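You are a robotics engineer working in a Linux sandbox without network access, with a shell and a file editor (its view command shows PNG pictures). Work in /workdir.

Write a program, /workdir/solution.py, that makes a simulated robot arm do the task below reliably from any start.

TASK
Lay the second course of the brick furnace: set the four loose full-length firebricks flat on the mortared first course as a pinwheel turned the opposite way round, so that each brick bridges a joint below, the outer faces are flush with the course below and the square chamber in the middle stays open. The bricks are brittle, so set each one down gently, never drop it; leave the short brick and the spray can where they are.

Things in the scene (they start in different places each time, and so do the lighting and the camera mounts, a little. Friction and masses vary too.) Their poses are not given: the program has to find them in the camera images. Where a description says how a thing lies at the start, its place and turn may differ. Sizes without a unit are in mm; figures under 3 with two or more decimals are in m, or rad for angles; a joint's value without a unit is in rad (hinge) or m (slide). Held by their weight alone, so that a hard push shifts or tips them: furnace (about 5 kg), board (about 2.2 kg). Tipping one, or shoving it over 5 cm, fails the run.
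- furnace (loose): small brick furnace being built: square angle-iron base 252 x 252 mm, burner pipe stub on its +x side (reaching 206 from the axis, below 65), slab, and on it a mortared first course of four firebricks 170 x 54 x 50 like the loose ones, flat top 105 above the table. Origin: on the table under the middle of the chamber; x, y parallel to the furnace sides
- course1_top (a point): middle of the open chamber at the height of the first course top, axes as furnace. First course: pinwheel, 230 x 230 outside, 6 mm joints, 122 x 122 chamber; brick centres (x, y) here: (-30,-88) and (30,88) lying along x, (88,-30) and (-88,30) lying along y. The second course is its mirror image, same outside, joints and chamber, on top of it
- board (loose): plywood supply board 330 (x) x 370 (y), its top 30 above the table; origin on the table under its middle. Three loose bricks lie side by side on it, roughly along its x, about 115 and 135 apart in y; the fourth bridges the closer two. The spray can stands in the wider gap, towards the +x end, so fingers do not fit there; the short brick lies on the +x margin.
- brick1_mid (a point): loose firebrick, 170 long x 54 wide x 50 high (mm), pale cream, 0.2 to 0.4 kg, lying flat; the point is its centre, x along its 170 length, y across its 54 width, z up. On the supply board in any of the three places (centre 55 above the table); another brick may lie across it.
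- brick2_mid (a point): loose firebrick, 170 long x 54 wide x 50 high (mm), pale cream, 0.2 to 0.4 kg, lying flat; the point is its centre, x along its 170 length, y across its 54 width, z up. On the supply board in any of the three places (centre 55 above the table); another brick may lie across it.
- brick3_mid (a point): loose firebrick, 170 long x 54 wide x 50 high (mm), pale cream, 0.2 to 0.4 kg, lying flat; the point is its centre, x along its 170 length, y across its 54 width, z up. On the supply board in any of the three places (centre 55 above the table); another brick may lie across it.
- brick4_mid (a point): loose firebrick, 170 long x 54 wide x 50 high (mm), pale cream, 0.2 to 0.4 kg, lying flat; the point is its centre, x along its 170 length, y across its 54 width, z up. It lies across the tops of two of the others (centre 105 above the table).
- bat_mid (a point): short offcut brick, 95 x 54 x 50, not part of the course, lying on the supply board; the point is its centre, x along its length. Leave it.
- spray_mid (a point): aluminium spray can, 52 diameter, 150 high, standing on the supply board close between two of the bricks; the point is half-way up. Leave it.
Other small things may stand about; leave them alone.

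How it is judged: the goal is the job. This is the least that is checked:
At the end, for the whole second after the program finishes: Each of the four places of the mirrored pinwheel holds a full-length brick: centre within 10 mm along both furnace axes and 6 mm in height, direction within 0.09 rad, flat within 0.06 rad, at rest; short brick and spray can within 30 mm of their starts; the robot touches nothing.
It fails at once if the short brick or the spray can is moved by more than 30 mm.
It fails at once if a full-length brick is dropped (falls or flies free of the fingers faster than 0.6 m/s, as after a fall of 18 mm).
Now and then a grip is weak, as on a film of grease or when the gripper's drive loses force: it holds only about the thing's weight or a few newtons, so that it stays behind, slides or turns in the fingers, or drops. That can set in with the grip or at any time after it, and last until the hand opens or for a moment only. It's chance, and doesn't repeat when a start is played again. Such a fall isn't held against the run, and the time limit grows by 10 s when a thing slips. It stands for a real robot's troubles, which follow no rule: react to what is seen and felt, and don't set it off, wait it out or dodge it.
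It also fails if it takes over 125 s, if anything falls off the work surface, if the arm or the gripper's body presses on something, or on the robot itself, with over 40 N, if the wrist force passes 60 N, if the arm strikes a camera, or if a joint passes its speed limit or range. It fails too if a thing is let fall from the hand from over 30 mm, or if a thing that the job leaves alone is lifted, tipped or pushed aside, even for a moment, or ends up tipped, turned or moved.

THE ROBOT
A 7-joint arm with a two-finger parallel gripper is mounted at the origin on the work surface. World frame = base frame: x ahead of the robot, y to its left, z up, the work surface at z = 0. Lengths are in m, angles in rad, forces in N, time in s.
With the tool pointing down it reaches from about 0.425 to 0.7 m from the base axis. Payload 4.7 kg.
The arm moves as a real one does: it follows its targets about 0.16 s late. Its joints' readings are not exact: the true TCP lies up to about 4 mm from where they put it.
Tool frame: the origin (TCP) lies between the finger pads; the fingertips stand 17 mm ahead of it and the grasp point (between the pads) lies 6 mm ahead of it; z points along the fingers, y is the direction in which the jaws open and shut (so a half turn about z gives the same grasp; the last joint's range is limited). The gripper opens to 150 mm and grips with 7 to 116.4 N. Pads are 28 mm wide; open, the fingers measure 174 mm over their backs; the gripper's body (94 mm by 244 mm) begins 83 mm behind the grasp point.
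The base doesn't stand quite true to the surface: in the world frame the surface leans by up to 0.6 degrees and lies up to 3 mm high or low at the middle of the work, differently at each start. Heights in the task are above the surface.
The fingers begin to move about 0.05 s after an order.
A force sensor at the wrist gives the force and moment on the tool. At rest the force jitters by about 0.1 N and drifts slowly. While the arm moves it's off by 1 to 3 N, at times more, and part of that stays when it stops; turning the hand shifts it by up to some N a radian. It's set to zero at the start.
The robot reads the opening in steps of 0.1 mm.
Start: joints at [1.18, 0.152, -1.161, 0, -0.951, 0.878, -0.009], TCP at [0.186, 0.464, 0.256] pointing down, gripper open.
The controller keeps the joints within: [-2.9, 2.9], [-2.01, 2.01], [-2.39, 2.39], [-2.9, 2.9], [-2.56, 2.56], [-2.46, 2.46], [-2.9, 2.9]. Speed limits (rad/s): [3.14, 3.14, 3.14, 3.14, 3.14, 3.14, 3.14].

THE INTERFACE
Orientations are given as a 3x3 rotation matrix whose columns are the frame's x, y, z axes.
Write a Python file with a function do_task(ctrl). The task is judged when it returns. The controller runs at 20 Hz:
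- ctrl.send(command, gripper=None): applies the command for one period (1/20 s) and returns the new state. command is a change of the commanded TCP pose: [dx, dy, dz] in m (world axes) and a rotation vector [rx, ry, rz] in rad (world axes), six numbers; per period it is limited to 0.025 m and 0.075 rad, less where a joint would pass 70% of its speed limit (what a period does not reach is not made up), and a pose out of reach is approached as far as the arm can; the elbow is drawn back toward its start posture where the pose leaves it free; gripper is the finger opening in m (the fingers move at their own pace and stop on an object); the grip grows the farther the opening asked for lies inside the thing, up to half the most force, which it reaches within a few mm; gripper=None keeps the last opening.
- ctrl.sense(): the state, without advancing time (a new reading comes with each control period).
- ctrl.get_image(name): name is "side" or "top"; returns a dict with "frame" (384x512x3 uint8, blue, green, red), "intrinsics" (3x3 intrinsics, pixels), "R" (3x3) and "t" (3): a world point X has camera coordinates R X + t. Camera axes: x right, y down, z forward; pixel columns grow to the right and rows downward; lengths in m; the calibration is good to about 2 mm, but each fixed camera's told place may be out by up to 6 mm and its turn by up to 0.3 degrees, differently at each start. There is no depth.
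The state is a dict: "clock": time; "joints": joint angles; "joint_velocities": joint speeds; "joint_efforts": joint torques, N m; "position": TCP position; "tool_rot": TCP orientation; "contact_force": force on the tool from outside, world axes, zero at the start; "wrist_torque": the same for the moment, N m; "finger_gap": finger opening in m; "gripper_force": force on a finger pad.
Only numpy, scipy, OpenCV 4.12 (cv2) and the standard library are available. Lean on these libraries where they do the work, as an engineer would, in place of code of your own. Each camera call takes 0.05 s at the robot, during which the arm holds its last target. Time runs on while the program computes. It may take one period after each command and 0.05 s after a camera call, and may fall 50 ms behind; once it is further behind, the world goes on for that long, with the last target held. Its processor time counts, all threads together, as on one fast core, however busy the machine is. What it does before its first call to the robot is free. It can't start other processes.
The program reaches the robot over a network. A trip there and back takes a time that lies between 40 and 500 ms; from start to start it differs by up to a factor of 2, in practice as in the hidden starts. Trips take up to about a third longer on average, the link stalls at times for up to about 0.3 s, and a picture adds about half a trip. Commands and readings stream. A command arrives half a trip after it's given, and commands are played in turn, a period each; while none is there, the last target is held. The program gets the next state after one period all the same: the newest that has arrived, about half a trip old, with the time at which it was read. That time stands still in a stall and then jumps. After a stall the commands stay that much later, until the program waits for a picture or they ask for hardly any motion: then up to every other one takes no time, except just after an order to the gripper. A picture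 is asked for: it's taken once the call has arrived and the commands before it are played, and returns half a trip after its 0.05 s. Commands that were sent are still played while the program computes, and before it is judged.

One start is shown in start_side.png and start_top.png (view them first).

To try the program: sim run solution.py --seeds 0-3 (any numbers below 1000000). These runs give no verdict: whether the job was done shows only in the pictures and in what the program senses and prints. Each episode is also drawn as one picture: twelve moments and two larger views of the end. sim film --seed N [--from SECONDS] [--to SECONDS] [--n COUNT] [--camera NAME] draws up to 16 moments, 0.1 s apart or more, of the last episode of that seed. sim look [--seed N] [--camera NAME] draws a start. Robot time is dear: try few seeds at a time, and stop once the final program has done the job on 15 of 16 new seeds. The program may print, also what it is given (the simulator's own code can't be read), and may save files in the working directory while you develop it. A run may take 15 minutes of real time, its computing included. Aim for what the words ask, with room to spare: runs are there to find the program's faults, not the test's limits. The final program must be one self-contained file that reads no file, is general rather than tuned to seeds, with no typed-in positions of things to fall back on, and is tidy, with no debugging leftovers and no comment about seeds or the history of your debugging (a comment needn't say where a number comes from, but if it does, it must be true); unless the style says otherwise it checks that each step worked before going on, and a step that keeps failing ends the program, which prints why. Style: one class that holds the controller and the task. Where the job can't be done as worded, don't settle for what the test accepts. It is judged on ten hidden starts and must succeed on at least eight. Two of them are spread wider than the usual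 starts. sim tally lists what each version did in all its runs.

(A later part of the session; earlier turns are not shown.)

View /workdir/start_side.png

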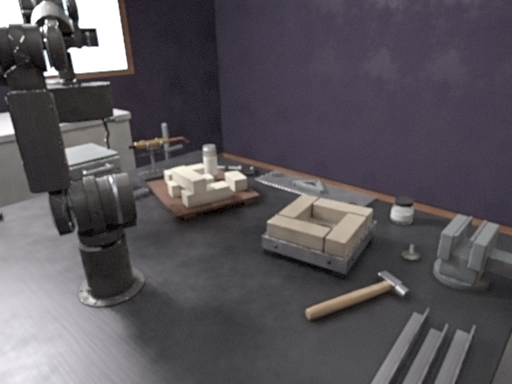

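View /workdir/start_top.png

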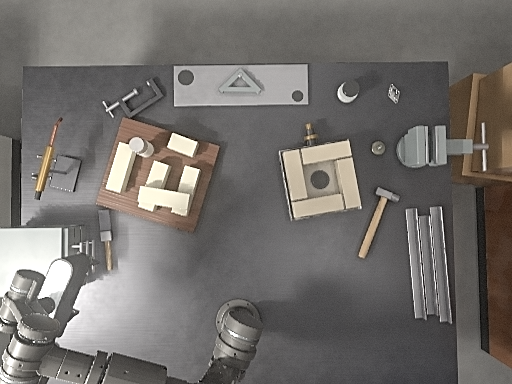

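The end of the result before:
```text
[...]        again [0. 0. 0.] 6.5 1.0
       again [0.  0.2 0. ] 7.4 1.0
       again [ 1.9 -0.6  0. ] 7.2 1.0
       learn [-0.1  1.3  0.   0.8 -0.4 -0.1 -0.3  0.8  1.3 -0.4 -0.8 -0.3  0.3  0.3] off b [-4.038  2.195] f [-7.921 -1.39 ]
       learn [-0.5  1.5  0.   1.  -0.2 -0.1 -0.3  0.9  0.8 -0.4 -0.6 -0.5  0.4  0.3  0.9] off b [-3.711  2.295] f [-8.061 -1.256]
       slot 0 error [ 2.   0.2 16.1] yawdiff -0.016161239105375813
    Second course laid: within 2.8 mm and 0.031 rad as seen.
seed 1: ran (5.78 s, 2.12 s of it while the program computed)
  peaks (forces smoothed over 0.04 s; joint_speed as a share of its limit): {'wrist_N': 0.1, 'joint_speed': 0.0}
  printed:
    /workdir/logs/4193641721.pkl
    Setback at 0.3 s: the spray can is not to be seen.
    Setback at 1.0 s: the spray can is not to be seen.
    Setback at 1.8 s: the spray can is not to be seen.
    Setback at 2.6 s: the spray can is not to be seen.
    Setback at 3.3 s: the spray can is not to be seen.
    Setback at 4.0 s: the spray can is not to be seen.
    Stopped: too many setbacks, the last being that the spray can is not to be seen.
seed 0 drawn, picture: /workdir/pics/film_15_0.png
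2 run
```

View /workdir/pics/film_15_0.png

```bash
cd /workdir; cat > tl.py <<'E'
import pickle,numpy as np,sys
np.set_printoptions(precision=1,suppress=True,linewidth=200)
log,ims=pickle.load(open('logs/%s.pkl'%sys.argv[1],'rb'))
a,b,k=float(sys.argv[2]),float(sys.argv[3]),int(sys.argv[4])
p=np.zeros(3);I=[i for n,i,im in ims]
for i,(c,g,s) in enumerate(log):
    if a<s['clock']<b and i in I: print('PIC')
    if a<s['clock']<b and i%k==0: print('%.2f'%s['clock'],c[:3]*1000,s['position']*1000,'g %.1f %.1f %.1f'%(g*1000,s['finger_gap']*1000,s['gripper_force']),s['contact_force'],s['wrist_torque']*10)
E
python3 tl.py 4193655808 47 63.5 3; python3 tl.py 4193655808 70 75 2
```

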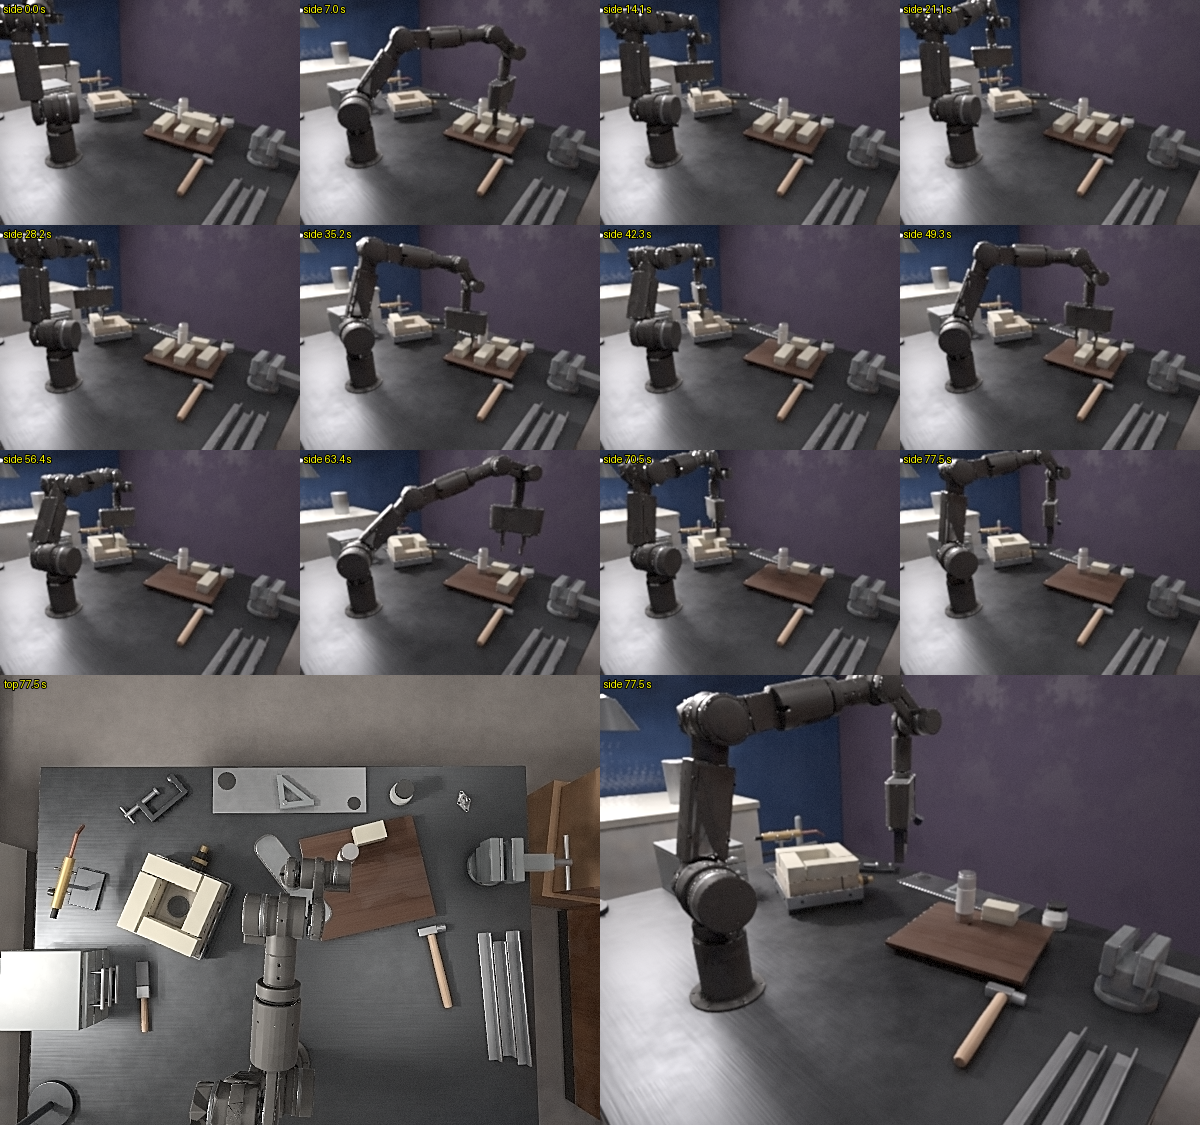

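```text
PIC
47.51 [ 0.1 -0.   0. ] [ 537.4 -281.4  231.6] g 82.0 82.0 0.0 [ 2.  -1.8  0.1] [-0.4 -0.5  0.1]
47.67 [ 0.1 -0.1  0. ] [ 537.8 -279.9  231.5] g 82.0 82.0 0.0 [ 2.  -1.6  0. ] [-0.6 -0.5  0.4]
47.82 [ 0.1 -0.   0. ] [ 538.2 -279.   231.4] g 82.0 82.0 0.0 [ 2.1 -1.6  0. ] [-0.4 -0.5  0.3]
47.98 [ 0.   0.  -0.4] [ 538.5 -278.4  231.4] g 82.0 82.0 0.0 [ 2.2 -1.4 -0. ] [-0.5 -0.7  0.1]
48.12 [ 0.   0.  -3.3] [ 538.7 -278.1  231.4] g 82.0 82.0 0.0 [ 2.1 -1.5  0.1] [-0.5 -0.6  0.2]
48.27 [ 0.   0.  -6.9] [ 538.7 -278.   231.4] g 82.0 82.0 0.0 [ 1.9 -1.7  0.1] [-0.5 -0.3  0.1]
48.42 [ 0.  0. -8.] [ 538.  -279.6  231.4] g 82.0 82.0 0.0 [ 2.1 -1.5  0.2] [-0.8 -0.3  0.1]
48.58 [ 0.  0. -8.] [ 537.5 -281.   222.3] g 82.0 82.0 0.0 [ 1.5 -1.5  1. ] [-0.6 -0.6  0.2]
48.73 [ 0.  0. -8.] [ 536.7 -281.2  202.6] g 82.0 82.0 0.0 [ 2.5 -2.5  0.1] [-0.5 -0.6  0.2]
48.88 [ 0.  0. -8.] [ 536.4 -281.2  180. ] g 82.0 82.0 0.0 [ 1.9 -1.8 -0.3] [-0.6 -0.7  0.1]
49.02 [ 0.   0.  -7.5] [ 536.6 -281.4  158.5] g 82.0 82.0 0.0 [ 2.9 -2.   0.8] [-0.5 -0.3  0.3]
49.17 [ 0.   0.  -4.5] [ 537.  -281.6  135. ] g 82.0 82.0 0.0 [ 1.5 -1.3  0.4] [-0.5 -0.4  0.4]
49.32 [ 0.  0. -1.] [ 537.4 -281.8  111.3] g 82.0 82.0 0.0 [ 2.7 -0.5  1.2] [-0.5 -0.5  0.3]
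49.48 [0. 0. 0.] [ 537.2 -281.7   86.7] g 82.0 82.0 0.0 [ 2.2 -1.9 -0.4] [-0.5 -0.5  0.2]
49.60 [0. 0. 0.] [ 537.1 -281.6   73.1] g 82.0 82.0 0.0 [ 1.9 -0.4  0.1] [-0.7 -0.4  0.2]
49.77 [0. 0. 0.] [ 537.5 -281.8   66. ] g 82.0 82.0 0.0 [ 1.9 -1.7 -0. ] [-0.4 -0.4  0.2]
49.92 [0. 0. 0.] [ 537.8 -282.    64.9] g 77.0 82.0 0.0 [ 2.2 -1.4  0.3] [-0.6 -0.3  0.3]
50.07 [0. 0. 0.] [ 537.9 -282.    64.7] g 69.5 82.0 0.0 [ 2.1 -1.4  0.2] [-0.5 -0.4  0.3]
50.23 [0. 0. 0.] [ 538.  -282.1   64.6] g 62.0 79.5 0.0 [ 2.  -1.6  0.2] [-0.4 -0.5  0.2]
50.38 [0. 0. 0.] [ 538.1 -282.1   64.5] g 54.5 72.3 0.0 [ 2.2 -1.5  0.3] [-0.5 -0.5  0.3]
50.52 [0. 0. 0.] [ 538.1 -282.2   64.4] g 47.0 65.3 0.0 [ 2.1 -1.4  0.1] [-0.4 -0.6  0.3]
50.67 [0. 0. 0.] [ 538.2 -282.2   64.3] g 40.0 57.9 0.0 [ 2.  -1.2  0.2] [-0.5 -0.5  0.1]
50.73 [0. 0. 0.] [ 537.9 -281.9   64.3] g 40.0 54.4 2.2 [ 1.8 -0.2  1. ] [-0.6 -1.2  0.1]
50.97 [0.  0.  0.4] [ 537.8 -281.9   64.3] g 40.0 53.8 57.9 [ 2.5 -1.4  1.4] [ 0.6 -1.7  0.2]
51.12 [0.  0.  3.3] [ 537.8 -281.9   64.3] g 40.0 53.8 57.9 [ 2.7 -1.6  1.7] [ 0.7 -1.8  0.3]
51.27 [0.  0.  6.9] [ 537.8 -281.9   64.3] g 40.0 53.8 57.9 [ 2.6 -1.5  2.1] [ 0.7 -1.7  0.6]
51.42 [0. 0. 8.] [ 537.8 -281.9   64.3] g 40.0 53.8 57.9 [ 2.5 -1.5  2.4] [ 0.6 -1.6  0.6]
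51.58 [0. 0. 8.] [ 536.6 -281.3   64.3] g 40.0 53.8 57.9 [ 3.6 -2.  -0.7] [-2.  -3.6  0.3]
51.73 [0. 0. 8.] [ 531.5 -278.6   72.1] g 40.0 53.8 57.9 [ 1.  -1.4 -4.7] [-0.4 -0.2  0.2]
51.88 [0. 0. 8.] [ 535.4 -280.7   97.6] g 40.0 53.8 57.9 [ 1.5 -1.7 -2.3] [-0.6 -0.9  0. ]
52.02 [-0.9  1.7  7. ] [ 539.2 -282.7  123.7] g 40.0 53.8 57.9 [ 2.6 -1.7 -2.5] [-0.9 -1.3  0.1]
52.17 [-2.8  8.8  3.5] [ 537.7 -281.9  146.8] g 40.0 53.8 57.9 [ 2.1 -1.2 -2.9] [-0.4 -0.4  0.2]
52.33 [-1.5 16.   0.5] [ 537.7 -281.9  172.3] g 40.0 53.8 57.9 [ 1.5 -1.8 -2.6] [-0.3 -0.5  0.1]
52.48 [ 1.5 17.8  0. ] [ 537.  -281.6  195.6] g 40.0 53.8 57.9 [ 2.5 -2.4 -1.7] [-0.7 -1.   0.2]
52.62 [ 2.4 17.8  0. ] [ 530.4 -276.8  214.6] g 40.0 53.8 57.9 [ 2.2 -1.7 -3.9] [-0.2 -0.   0.3]
52.74 [ 2.4 17.8  0. ] [ 524.8 -259.7  227.8] g 40.0 53.8 57.9 [ 1.5 -3.   0. ] [-3.1  0.6 -0.9]
52.90 [ 2.4 17.8  0. ] [ 522.9 -208.1  231. ] g 40.0 53.8 57.9 [ 1.4 -4.4 -2.3] [-2.9  0.6  0.2]
53.06 [ 2.4 17.8  0. ] [ 525.2 -152.2  231.4] g 40.0 53.8 57.9 [ 1.8 -1.5 -2.3] [-0.2 -0.3  0.2]
53.22 [ 2.4 17.8  0. ] [533.  -96.1 231.5] g 40.0 53.8 57.9 [ 3.  -1.7 -2.2] [-0.2 -0.5  0.2]
53.35 [ 2.4 17.8  0. ] [539.6 -48.8 231.3] g 40.0 53.8 57.9 [ 1.7 -0.  -2.8] [-0.2 -0.8  0.2]
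53.52 [ 2.4 17.8  0. ] [544.7  13.6 229.6] g 40.0 53.8 57.9 [ 0.8 -1.7 -3.6] [0.  0.1 0.2]
53.67 [ 2.3 17.2  0. ] [551.9  66.8 229.9] g 40.0 53.8 57.9 [ 1.9  0.9 -1.6] [ 0.1 -0.5  0. ]
53.83 [ 1.5 11.5  0. ] [559.5 119.8 230. ] g 40.0 53.8 57.9 [-0.1 -1.2 -3.1] [-0.1 -0.2  0. ]
53.95 [0.4 3.3 0. ] [566.  163.9 230.1] g 40.0 53.8 57.9 [ 1.  -0.4 -2.6] [ 0.  -0.3  0.1]
54.10 [0.  0.1 0. ] [573.7 216.9 230.3] g 40.0 53.8 57.9 [ 1.  -1.6 -3. ] [ 0.2 -0.3 -0.1]
54.27 [0. 0. 0.] [582.2 277.8 229.9] g 40.0 53.8 57.9 [ 1.5  0.2 -1.8] [ 0.1 -0.1 -0.1]
54.42 [0. 0. 0.] [585.1 309.1 229.4] g 40.0 53.8 57.9 [ 1.5  0.5 -2.7] [ 0.2 -1.  -0.2]
54.57 [0. 0. 0.] [586.8 319.1 228.7] g 40.0 53.8 57.9 [ 0.2  0.6 -2.4] [ 0.8 -0.2  0. ]
54.72 [ 0.   0.  -0.1] [588.  320.5 226.8] g 40.0 53.8 57.9 [-0.3  0.4 -2.4] [0.3 0.3 0. ]
54.86 [ 0.   0.  -2.4] [588.6 320.8 225.9] g 40.0 53.8 57.9 [-0.2  0.2 -2.5] [ 0.2  0.3 -0.1]
55.02 [-0.  -0.  -5.5] [589.1 321.  225.7] g 40.0 53.8 57.9 [-0.3  0.2 -2.6] [ 0.1  0.3 -0.1]
55.17 [-0.2 -0.1 -5.4] [589.3 321.4 225.9] g 53.3 53.8 57.9 [-0.1 -0.  -2.5] [0.1 0.4 0.1]
55.31 [-0.6 -0.2 -4. ] [589.3 322.5 226. ] g 53.3 53.8 57.9 [ 0.1  0.4 -1.4] [ 0.4 -0.   0.1]
55.45 [-0.7 -0.3 -3.4] [589.4 322.5 215.3] g 53.3 53.8 57.9 [ 0.1  0.2 -1.4] [0.2 0.  0.1]
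55.62 [-0.5 -0.2 -2.9] [588.4 322.  195.5] g 53.3 54.0 36.8 [-0.3 -0.1 -2.6] [ 0.1 -0.   0.1]
55.77 [-0.1 -0.1 -1.8] [587.6 321.6 182.7] g 53.3 54.0 30.5 [ 0.   0.5 -2.9] [0.1 0.1 0. ]
55.92 [ 0.   0.  -0.9] [586.4 320.9 171.4] g 53.3 54.0 30.5 [-0.1 -0.  -2.8] [ 0.1  0.1 -0. ]
56.07 [ 0.   0.  -0.1] [584.9 320.3 162.3] g 53.3 54.0 30.5 [ 0.1 -0.2 -2.1] [-0.   0.1  0.1]
56.23 [ 0.   0.  -0.3] [583.5 320.1 154.1] g 53.3 54.0 30.5 [-0.1 -0.1 -2.7] [ 0.2 -0.1 -0. ]
56.37 [ 0.   0.  -0.3] [582.5 319.6 149.1] g 53.3 54.0 30.5 [ 0.3 -0.2 -2.4] [ 0.2  0.4 -0.1]
56.52 [ 0.   0.  -0.3] [582.1 319.8 146.8] g 53.3 54.0 30.5 [ 0.   0.3 -2.3] [ 0.4  0.3 -0. ]
56.64 [ 0.   0.  -0.3] [582.1 319.7 146.1] g 53.3 54.0 30.5 [ 0.3  0.2 -2.2] [-0.1  0.  -0.1]
56.83 [ 0.   0.  -0.3] [582.  319.7 145.1] g 53.3 54.0 30.5 [-0.1 -0.  -2. ] [ 0.3  0.3 -0.1]
56.98 [ 0.   0.  -0.3] [582.  319.7 144.3] g 53.3 54.0 30.5 [-0.2  0.2 -2.1] [ 0.2  0.3 -0. ]
57.12 [ 0.   0.  -0.3] [582.  319.7 143.6] g 53.3 54.0 30.5 [-0.3  0.3 -2.4] [ 0.1  0.3 -0. ]
57.27 [ 0.   0.  -0.3] [582.  319.7 142.9] g 53.3 54.0 30.5 [-0.1 -0.  -1.9] [0.1 0.2 0. ]
57.41 [ 0.   0.  -0.3] [582.1 319.8 142.7] g 53.3 54.0 30.4 [-0.5  0.1  0.9] [-0.4  0.1 -0. ]
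57.57 [0.  0.  2.5] [582.  319.8 142.7] g 53.3 54.0 30.4 [-0.6  0.   5.4] [-0.6 -0.1 -0.1]
57.73 [0. 0. 0.] [582.  319.8 142.6] g 53.3 54.0 30.4 [-0.8  0.2  9.3] [-0.9 -0.4  0. ]
57.86 [0. 0. 0.] [582.  319.8 142.6] g 53.3 54.0 30.4 [-0.7  0.3 11.9] [-1.1 -0.3  0.1]
58.02 [0. 0. 0.] [582.  319.8 142.6] g 78.0 54.0 30.4 [-0.4  0.5 12.4] [-0.4 -1.1 -0.1]
58.17 [0. 0. 0.] [582.  319.8 142.6] g 78.0 54.0 30.4 [-0.4  0.6 12.9] [-0.4 -1.1 -0.1]
58.32 [0.  0.  0.2] [580.6 318.9 140. ] g 78.0 70.7 0.0 [-0.2 -0.2 -1.9] [-0.5  0.4  0.1]
58.44 [0.  0.  3.2] [580.1 318.7 140.8] g 78.0 77.5 0.0 [ 0.5  0.3 -1.5] [-0.  -0.2 -0.1]
58.62 [0.  0.  7.3] [581.  319.2 142.9] g 78.0 78.0 0.0 [-0.4  0.1  0. ] [-0.2  0.3 -0.1]
58.75 [0. 0. 8.] [581.4 319.4 143.5] g 78.0 78.0 0.0 [ 0.1  0.2 -0.5] [-0. -0.  0.]
58.92 [0.  0.  7.3] [581.3 319.3 152.4] g 78.0 78.0 0.0 [ 0.3  0.5 -0.8] [-0.1  0.1  0. ]
59.07 [0.  0.  3.3] [581.8 319.6 169.6] g 78.0 78.0 0.0 [ 0.   0.4 -0.5] [0.1 0.2 0. ]
59.23 [0.  0.  0.2] [582.4 319.9 194.9] g 78.0 78.0 0.0 [0.  0.2 0.5] [-0.1 -0.  -0.1]
PIC
59.83 [ 0.7 -1.4  0. ] [581.1 319.2 230.8] g 82.0 78.0 0.0 [-0.2  0.3  0.1] [ 0.1  0.  -0.1]
59.98 [ 5.  -9.6  0. ] [581.5 319.4 231. ] g 82.0 78.0 0.0 [0.1 0.1 0. ] [-0.1  0.1 -0.1]
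60.12 [  8.  -15.7   0. ] [581.7 319.5 231.1] g 82.0 81.2 0.0 [ 0.1  0.1 -0.1] [-0.1  0.3  0. ]
60.28 [  6.9 -16.6   0. ] [584.2 315.5 231.3] g 82.0 82.0 0.0 [-1.1  2.9  0.3] [ 1.9  1.3 -0. ]
60.43 [  5.4 -17.1   0. ] [598.1 288.9 231.5] g 82.0 82.0 0.0 [-1.1  2.   0.3] [1.2 1.1 0.2]
60.58 [  4.2 -17.4   0. ] [620.3 244.7 231.4] g 82.0 82.0 0.0 [ 0.5  0.7 -0.7] [ 0.3 -0.3  0.1]
60.73 [  2.6 -17.8   0. ] [640.2 198.1 231.3] g 82.0 82.0 0.0 [ 1.5  0.3 -0.5] [ 0.1 -0.4  0.2]
60.88 [  1.5 -17.9   0. ] [658.3 144.  231.3] g 82.0 82.0 0.0 [2.3 0.4 0.2] [ 0.1 -0.3  0. ]
61.03 [ -0.3 -17.9   0. ] [671.2  91.7 231.2] g 82.0 82.0 0.0 [ 1.3 -0.4 -0.1] [ 0.  -0.5  0.1]
61.17 [ -1.4 -17.9   0. ] [679.4  41.5 231.3] g 82.0 82.0 0.0 [ 0.3  0.2 -0.5] [-0.1 -0.5  0.2]
61.32 [ -3.  -17.7   0. ] [684.1  -9.1 231.2] g 82.0 82.0 0.0 [ 2.  -0.1 -0.6] [-0.  -0.8  0.1]
61.47 [ -4.3 -17.5   0. ] [684.5 -63.  231.2] g 82.0 82.0 0.0 [ 0.8 -1.4  1.1] [-0.3 -0.6  0.1]
61.62 [ -5.5 -17.1   0. ] [ 680.8 -118.5  231.2] g 82.0 82.0 0.0 [ 2.3 -1.1 -0.2] [-0.2 -0.7  0.2]
61.77 [ -7.1 -16.5   0. ] [ 673.2 -169.9  231.1] g 82.0 82.0 0.0 [ 2.2  0.2 -0.2] [-0.2 -0.8  0.1]
61.93 [ -5.8 -12.9   0. ] [ 660.4 -225.5  231.2] g 82.0 82.0 0.0 [ 2.1 -0.9  0.4] [-0.4 -0.9  0.2]
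62.08 [-1.7 -3.7  0. ] [ 644.3 -276.9  231.1] g 82.0 82.0 0.0 [ 1.  -1.6  0.4] [-0.3 -0.7  0.3]
62.23 [-0. -0.  0.] [ 624.3 -326.2  231.2] g 82.0 82.0 0.0 [ 3.  -1.5  0.6] [-0.4 -0.6  0.2]
62.38 [0. 0. 0.] [ 604.  -369.4  231.1] g 82.0 82.0 0.0 [ 1.9 -3.5  1. ] [-2.3  0.3  0.2]
PIC
63.05 [-0. -0.  0.] [ 598.3 -384.3  231.7] g 82.0 82.0 0.0 [ 1.8 -1.6  0.4] [-0.4 -0.4  0.2]
63.20 [-0.1 -0.   0. ] [ 599.  -383.3  231.7] g 82.0 82.0 0.0 [ 2.  -1.8  0.2] [-0.5 -0.5  0.3]
63.35 [-0. -0.  0.] [ 599.6 -382.4  231.8] g 82.0 82.0 0.0 [ 2.2 -1.7 -0.1] [-0.5 -0.5  0.2]
63.49 [ 0.   0.  -1.1] [ 600.5 -381.9  232. ] g 82.0 82.0 0.0 [ 2.1 -1.7  0.2] [-0.5 -0.5  0.3]
70.05 [0. 0. 0.] [492.8 144.8 229.1] g 40.0 53.8 57.9 [ 3.7 -3.  -3.1] [-0.7 -0.9  0.3]
70.13 [0. 0. 0.] [490.7 174.3 229.2] g 40.0 53.8 58.0 [ 2.3  1.5 -4.3] [4.2 0.9 0.4]
70.24 [0. 0. 0.] [490.1 200.9 229.1] g 40.0 53.8 58.0 [ 2.9 -2.9 -1.7] [ 0.8 -0.1  0.3]
70.33 [0. 0. 0.] [490.4 215.  229. ] g 40.0 53.8 58.0 [ 2.4 -1.1 -3. ] [ 1.2 -1.2  0.5]
70.45 [0. 0. 0.] [488.6 221.9 228.3] g 40.0 53.8 58.0 [ 1.9 -2.1 -3. ] [-0.1 -0.2  0.4]
70.55 [0. 0. 0.] [487.8 223.7 226.9] g 40.0 53.8 58.0 [ 2.6 -3.  -3.3] [-0.6 -0.3  0.2]
70.65 [ 0.   0.  -0.5] [487.5 224.5 226.1] g 40.0 53.8 58.0 [ 2.2 -3.3 -3.2] [-0.9 -0.5  0.3]
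70.74 [ 0.   0.  -2.4] [487.2 224.9 225.6] g 40.0 53.8 58.0 [ 2.1 -3.2 -3.2] [-1.  -0.5  0.3]
70.85 [ 0.   0.  -4.7] [487.1 225.2 225.3] g 40.0 53.8 58.0 [ 2.2 -3.5 -3.4] [-0.9 -0.5  0.3]
70.95 [-0.   0.  -5.8] [487.  225.4 225.2] g 40.0 53.8 57.9 [ 2.3 -3.6 -3.2] [-1.  -0.5  0.3]
71.05 [-0.1  0.2 -5.4] [486.9 225.5 225.1] g 53.3 53.8 58.0 [ 2.2 -3.5 -3.3] [-0.9 -0.5  0.4]
71.14 [-0.2  0.5 -4.4] [487.  225.7 225.1] g 53.3 53.8 58.0 [ 1.7 -3.4 -1.9] [-1.1 -0.1  0.3]
71.24 [-0.3  0.7 -3.6] [488.1 226.2 219. ] g 53.3 53.8 58.0 [ 2.2 -3.1 -2.1] [-0.8 -0.8  0.4]
71.35 [-0.3  0.7 -3.4] [487.9 226.1 206.8] g 53.3 53.8 58.0 [ 2.2 -2.  -3. ] [-1.  -0.4  0.2]
71.44 [-0.3  0.7 -3.1] [487.1 226.3 195.7] g 53.3 54.0 29.9 [ 2.9 -2.9 -3.9] [-1.2 -0.7  0.4]
71.54 [-0.2  0.4 -2.5] [486.4 226.8 185.2] g 53.3 54.0 29.1 [ 2.2 -3.7 -3.6] [-1.2 -0.5  0.3]
71.65 [-0.1  0.1 -1.8] [485.9 228.  176. ] g 53.3 53.9 24.6 [ 2.4 -3.1 -4.1] [-0.9 -0.6  0.5]
71.75 [-0.   0.  -1.2] [485.3 229.3 168.8] g 53.3 53.9 24.6 [ 2.3 -3.3 -3. ] [-1.  -0.5  0.4]
71.84 [ 0.   0.  -0.6] [484.8 230.6 162.7] g 53.3 53.9 24.6 [ 2.4 -3.4 -3.6] [-0.9 -0.5  0.4]
71.95 [ 0.   0.  -0.1] [484.2 231.7 156.4] g 53.3 53.9 24.6 [ 2.4 -3.3 -3.5] [-1.  -0.5  0.5]
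72.04 [ 0.   0.  -0.3] [484.  232.2 152.4] g 53.3 53.9 24.6 [ 2.2 -3.6 -3. ] [-0.7 -0.4  0.3]
72.15 [ 0.   0.  -0.3] [483.9 232.4 149. ] g 53.3 53.9 24.7 [ 2.3 -3.2 -2.8] [-0.9 -0.7  0.5]
72.25 [ 0.   0.  -0.3] [484.  232.4 148.3] g 53.3 53.9 24.7 [ 2.2 -3.8  3.7] [-1.5 -0.6  0.3]
72.33 [0.  0.  2.2] [484.  232.4 147.9] g 53.3 53.9 24.7 [ 2.1 -3.8  4.3] [-0.7 -0.4  0.5]
72.44 [0. 0. 0.] [484.  232.4 147.1] g 53.3 53.9 24.6 [ 2.1 -3.7  4.3] [-1.1 -0.4  0.5]
72.53 [0. 0. 0.] [483.9 232.4 145.9] g 53.3 53.9 24.7 [ 2.3 -3.5  4. ] [-0.3 -1.   0.5]
72.65 [0. 0. 0.] [483.9 232.4 145.2] g 78.0 53.9 24.6 [ 2.2 -3.4  3.3] [-0.  -0.9  0.6]
72.74 [0. 0. 0.] [483.9 232.4 145.2] g 78.0 53.9 24.7 [ 2.4 -3.5  3. ] [ 0.1 -0.9  0.4]
72.83 [0. 0. 0.] [483.9 232.4 145.2] g 78.0 53.9 24.7 [ 2.2 -3.4  3. ] [-0.  -1.   0.5]
72.94 [0. 0. 0.] [483.9 232.4 145.2] g 78.0 54.1 0.1 [ 2.6 -3.3  1. ] [-1.  -0.9  0.3]
73.04 [0. 0. 0.] [482.9 231.9 144.8] g 78.0 69.2 0.0 [ 2.4 -3.5 -0.4] [-1.1 -0.4  0.4]
73.15 [0.  0.  0.7] [483.4 232.2 146.1] g 78.0 77.1 0.0 [ 2.4 -3.1  0.2] [-0.9 -0.7  0.4]
73.25 [0.  0.  3.2] [483.6 232.2 146.9] g 78.0 77.9 0.0 [ 2.2 -3.3  0.2] [-1.  -0.5  0.4]
73.35 [0.  0.  6.2] [483.7 232.3 147.4] g 78.0 78.0 0.0 [ 2.2 -3.6  0.1] [-1.1 -0.4  0.6]
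73.45 [0.  0.  7.8] [483.8 232.3 147.7] g 78.0 78.0 0.0 [ 2.2 -3.5  0.1] [-1.  -0.5  0.5]
73.54 [0. 0. 8.] [483.6 232.3 148.4] g 78.0 78.0 0.0 [ 2.1 -3.6 -0.6] [-1.  -0.7  0.3]
73.64 [0.  0.  7.5] [483.3 232.1 151.5] g 78.0 78.0 0.0 [ 2.1 -3.3 -0.4] [-0.9 -0.4  0.4]
73.75 [0.  0.  5.3] [483.2 232.1 160.9] g 78.0 78.0 0.0 [ 2.1 -2.7 -1.2] [-1.3 -0.3  0.2]
73.85 [0.  0.  2.2] [483.9 232.7 175.5] g 78.0 78.0 0.0 [ 2.8 -2.6 -0.2] [-0.9 -0.6  0.4]
73.94 [0.  0.  0.3] [484.3 232.9 190.2] g 78.0 78.0 0.0 [ 3.1 -3.3  0.2] [-0.8 -0.6  0.5]
74.05 [ 0.1 -0.3  0. ] [484.5 233.  206.8] g 78.0 78.0 0.0 [ 2.3 -3.4  0.5] [-1.1 -0.6  0.3]
74.15 [ 1.5 -3.7  0. ] [484.6 233.1 219.5] g 78.0 78.0 0.0 [ 2.3 -3.5  1.5] [-0.8 -0.7  0.3]
74.24 [  3.8 -10.1   0. ] [484.4 233.  226.7] g 78.0 78.0 0.0 [ 2.3 -3.4  0.7] [-1.1 -0.7  0.3]
74.35 [  5.3 -15.5   0. ] [484.  232.8 230.2] g 78.0 78.0 0.0 [ 2.2 -3.4  0.3] [-1.1 -0.6  0.3]
74.38 [  4.8 -17.3   0. ] [483.9 232.7 230.6] g 78.0 78.0 0.0 [ 2.1 -3.6  0.2] [-1.  -0.5  0.3]
74.55 [  3.7 -17.6   0. ] [485.  229.1 230.9] g 78.0 78.0 0.0 [ 1.2 -0.9  0.8] [1.  0.2 0.4]
74.65 [  2.5 -17.8   0. ] [491.  215.4 232. ] g 78.0 78.0 0.0 [ 2.7 -2.9  0.8] [-0.8 -0.5  0.4]
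74.75 [  1.3 -17.9   0. ] [498.  198.  232.9] g 78.0 78.0 0.0 [ 2.2 -3.2 -0.2] [-1.6 -0.8  0.5]
74.85 [  0.2 -16.7   0. ] [503.  183.9 233.8] g 78.0 78.0 0.0 [ 2.5 -4.3 -0.3] [-2.  -0.8  0.3]
74.95 [ -0.3 -11.7   0. ] [511.  159.6 235.1] g 78.0 78.0 0.0 [ 2.2 -3.9 -0.5] [-2.2 -1.2  0.3]
```

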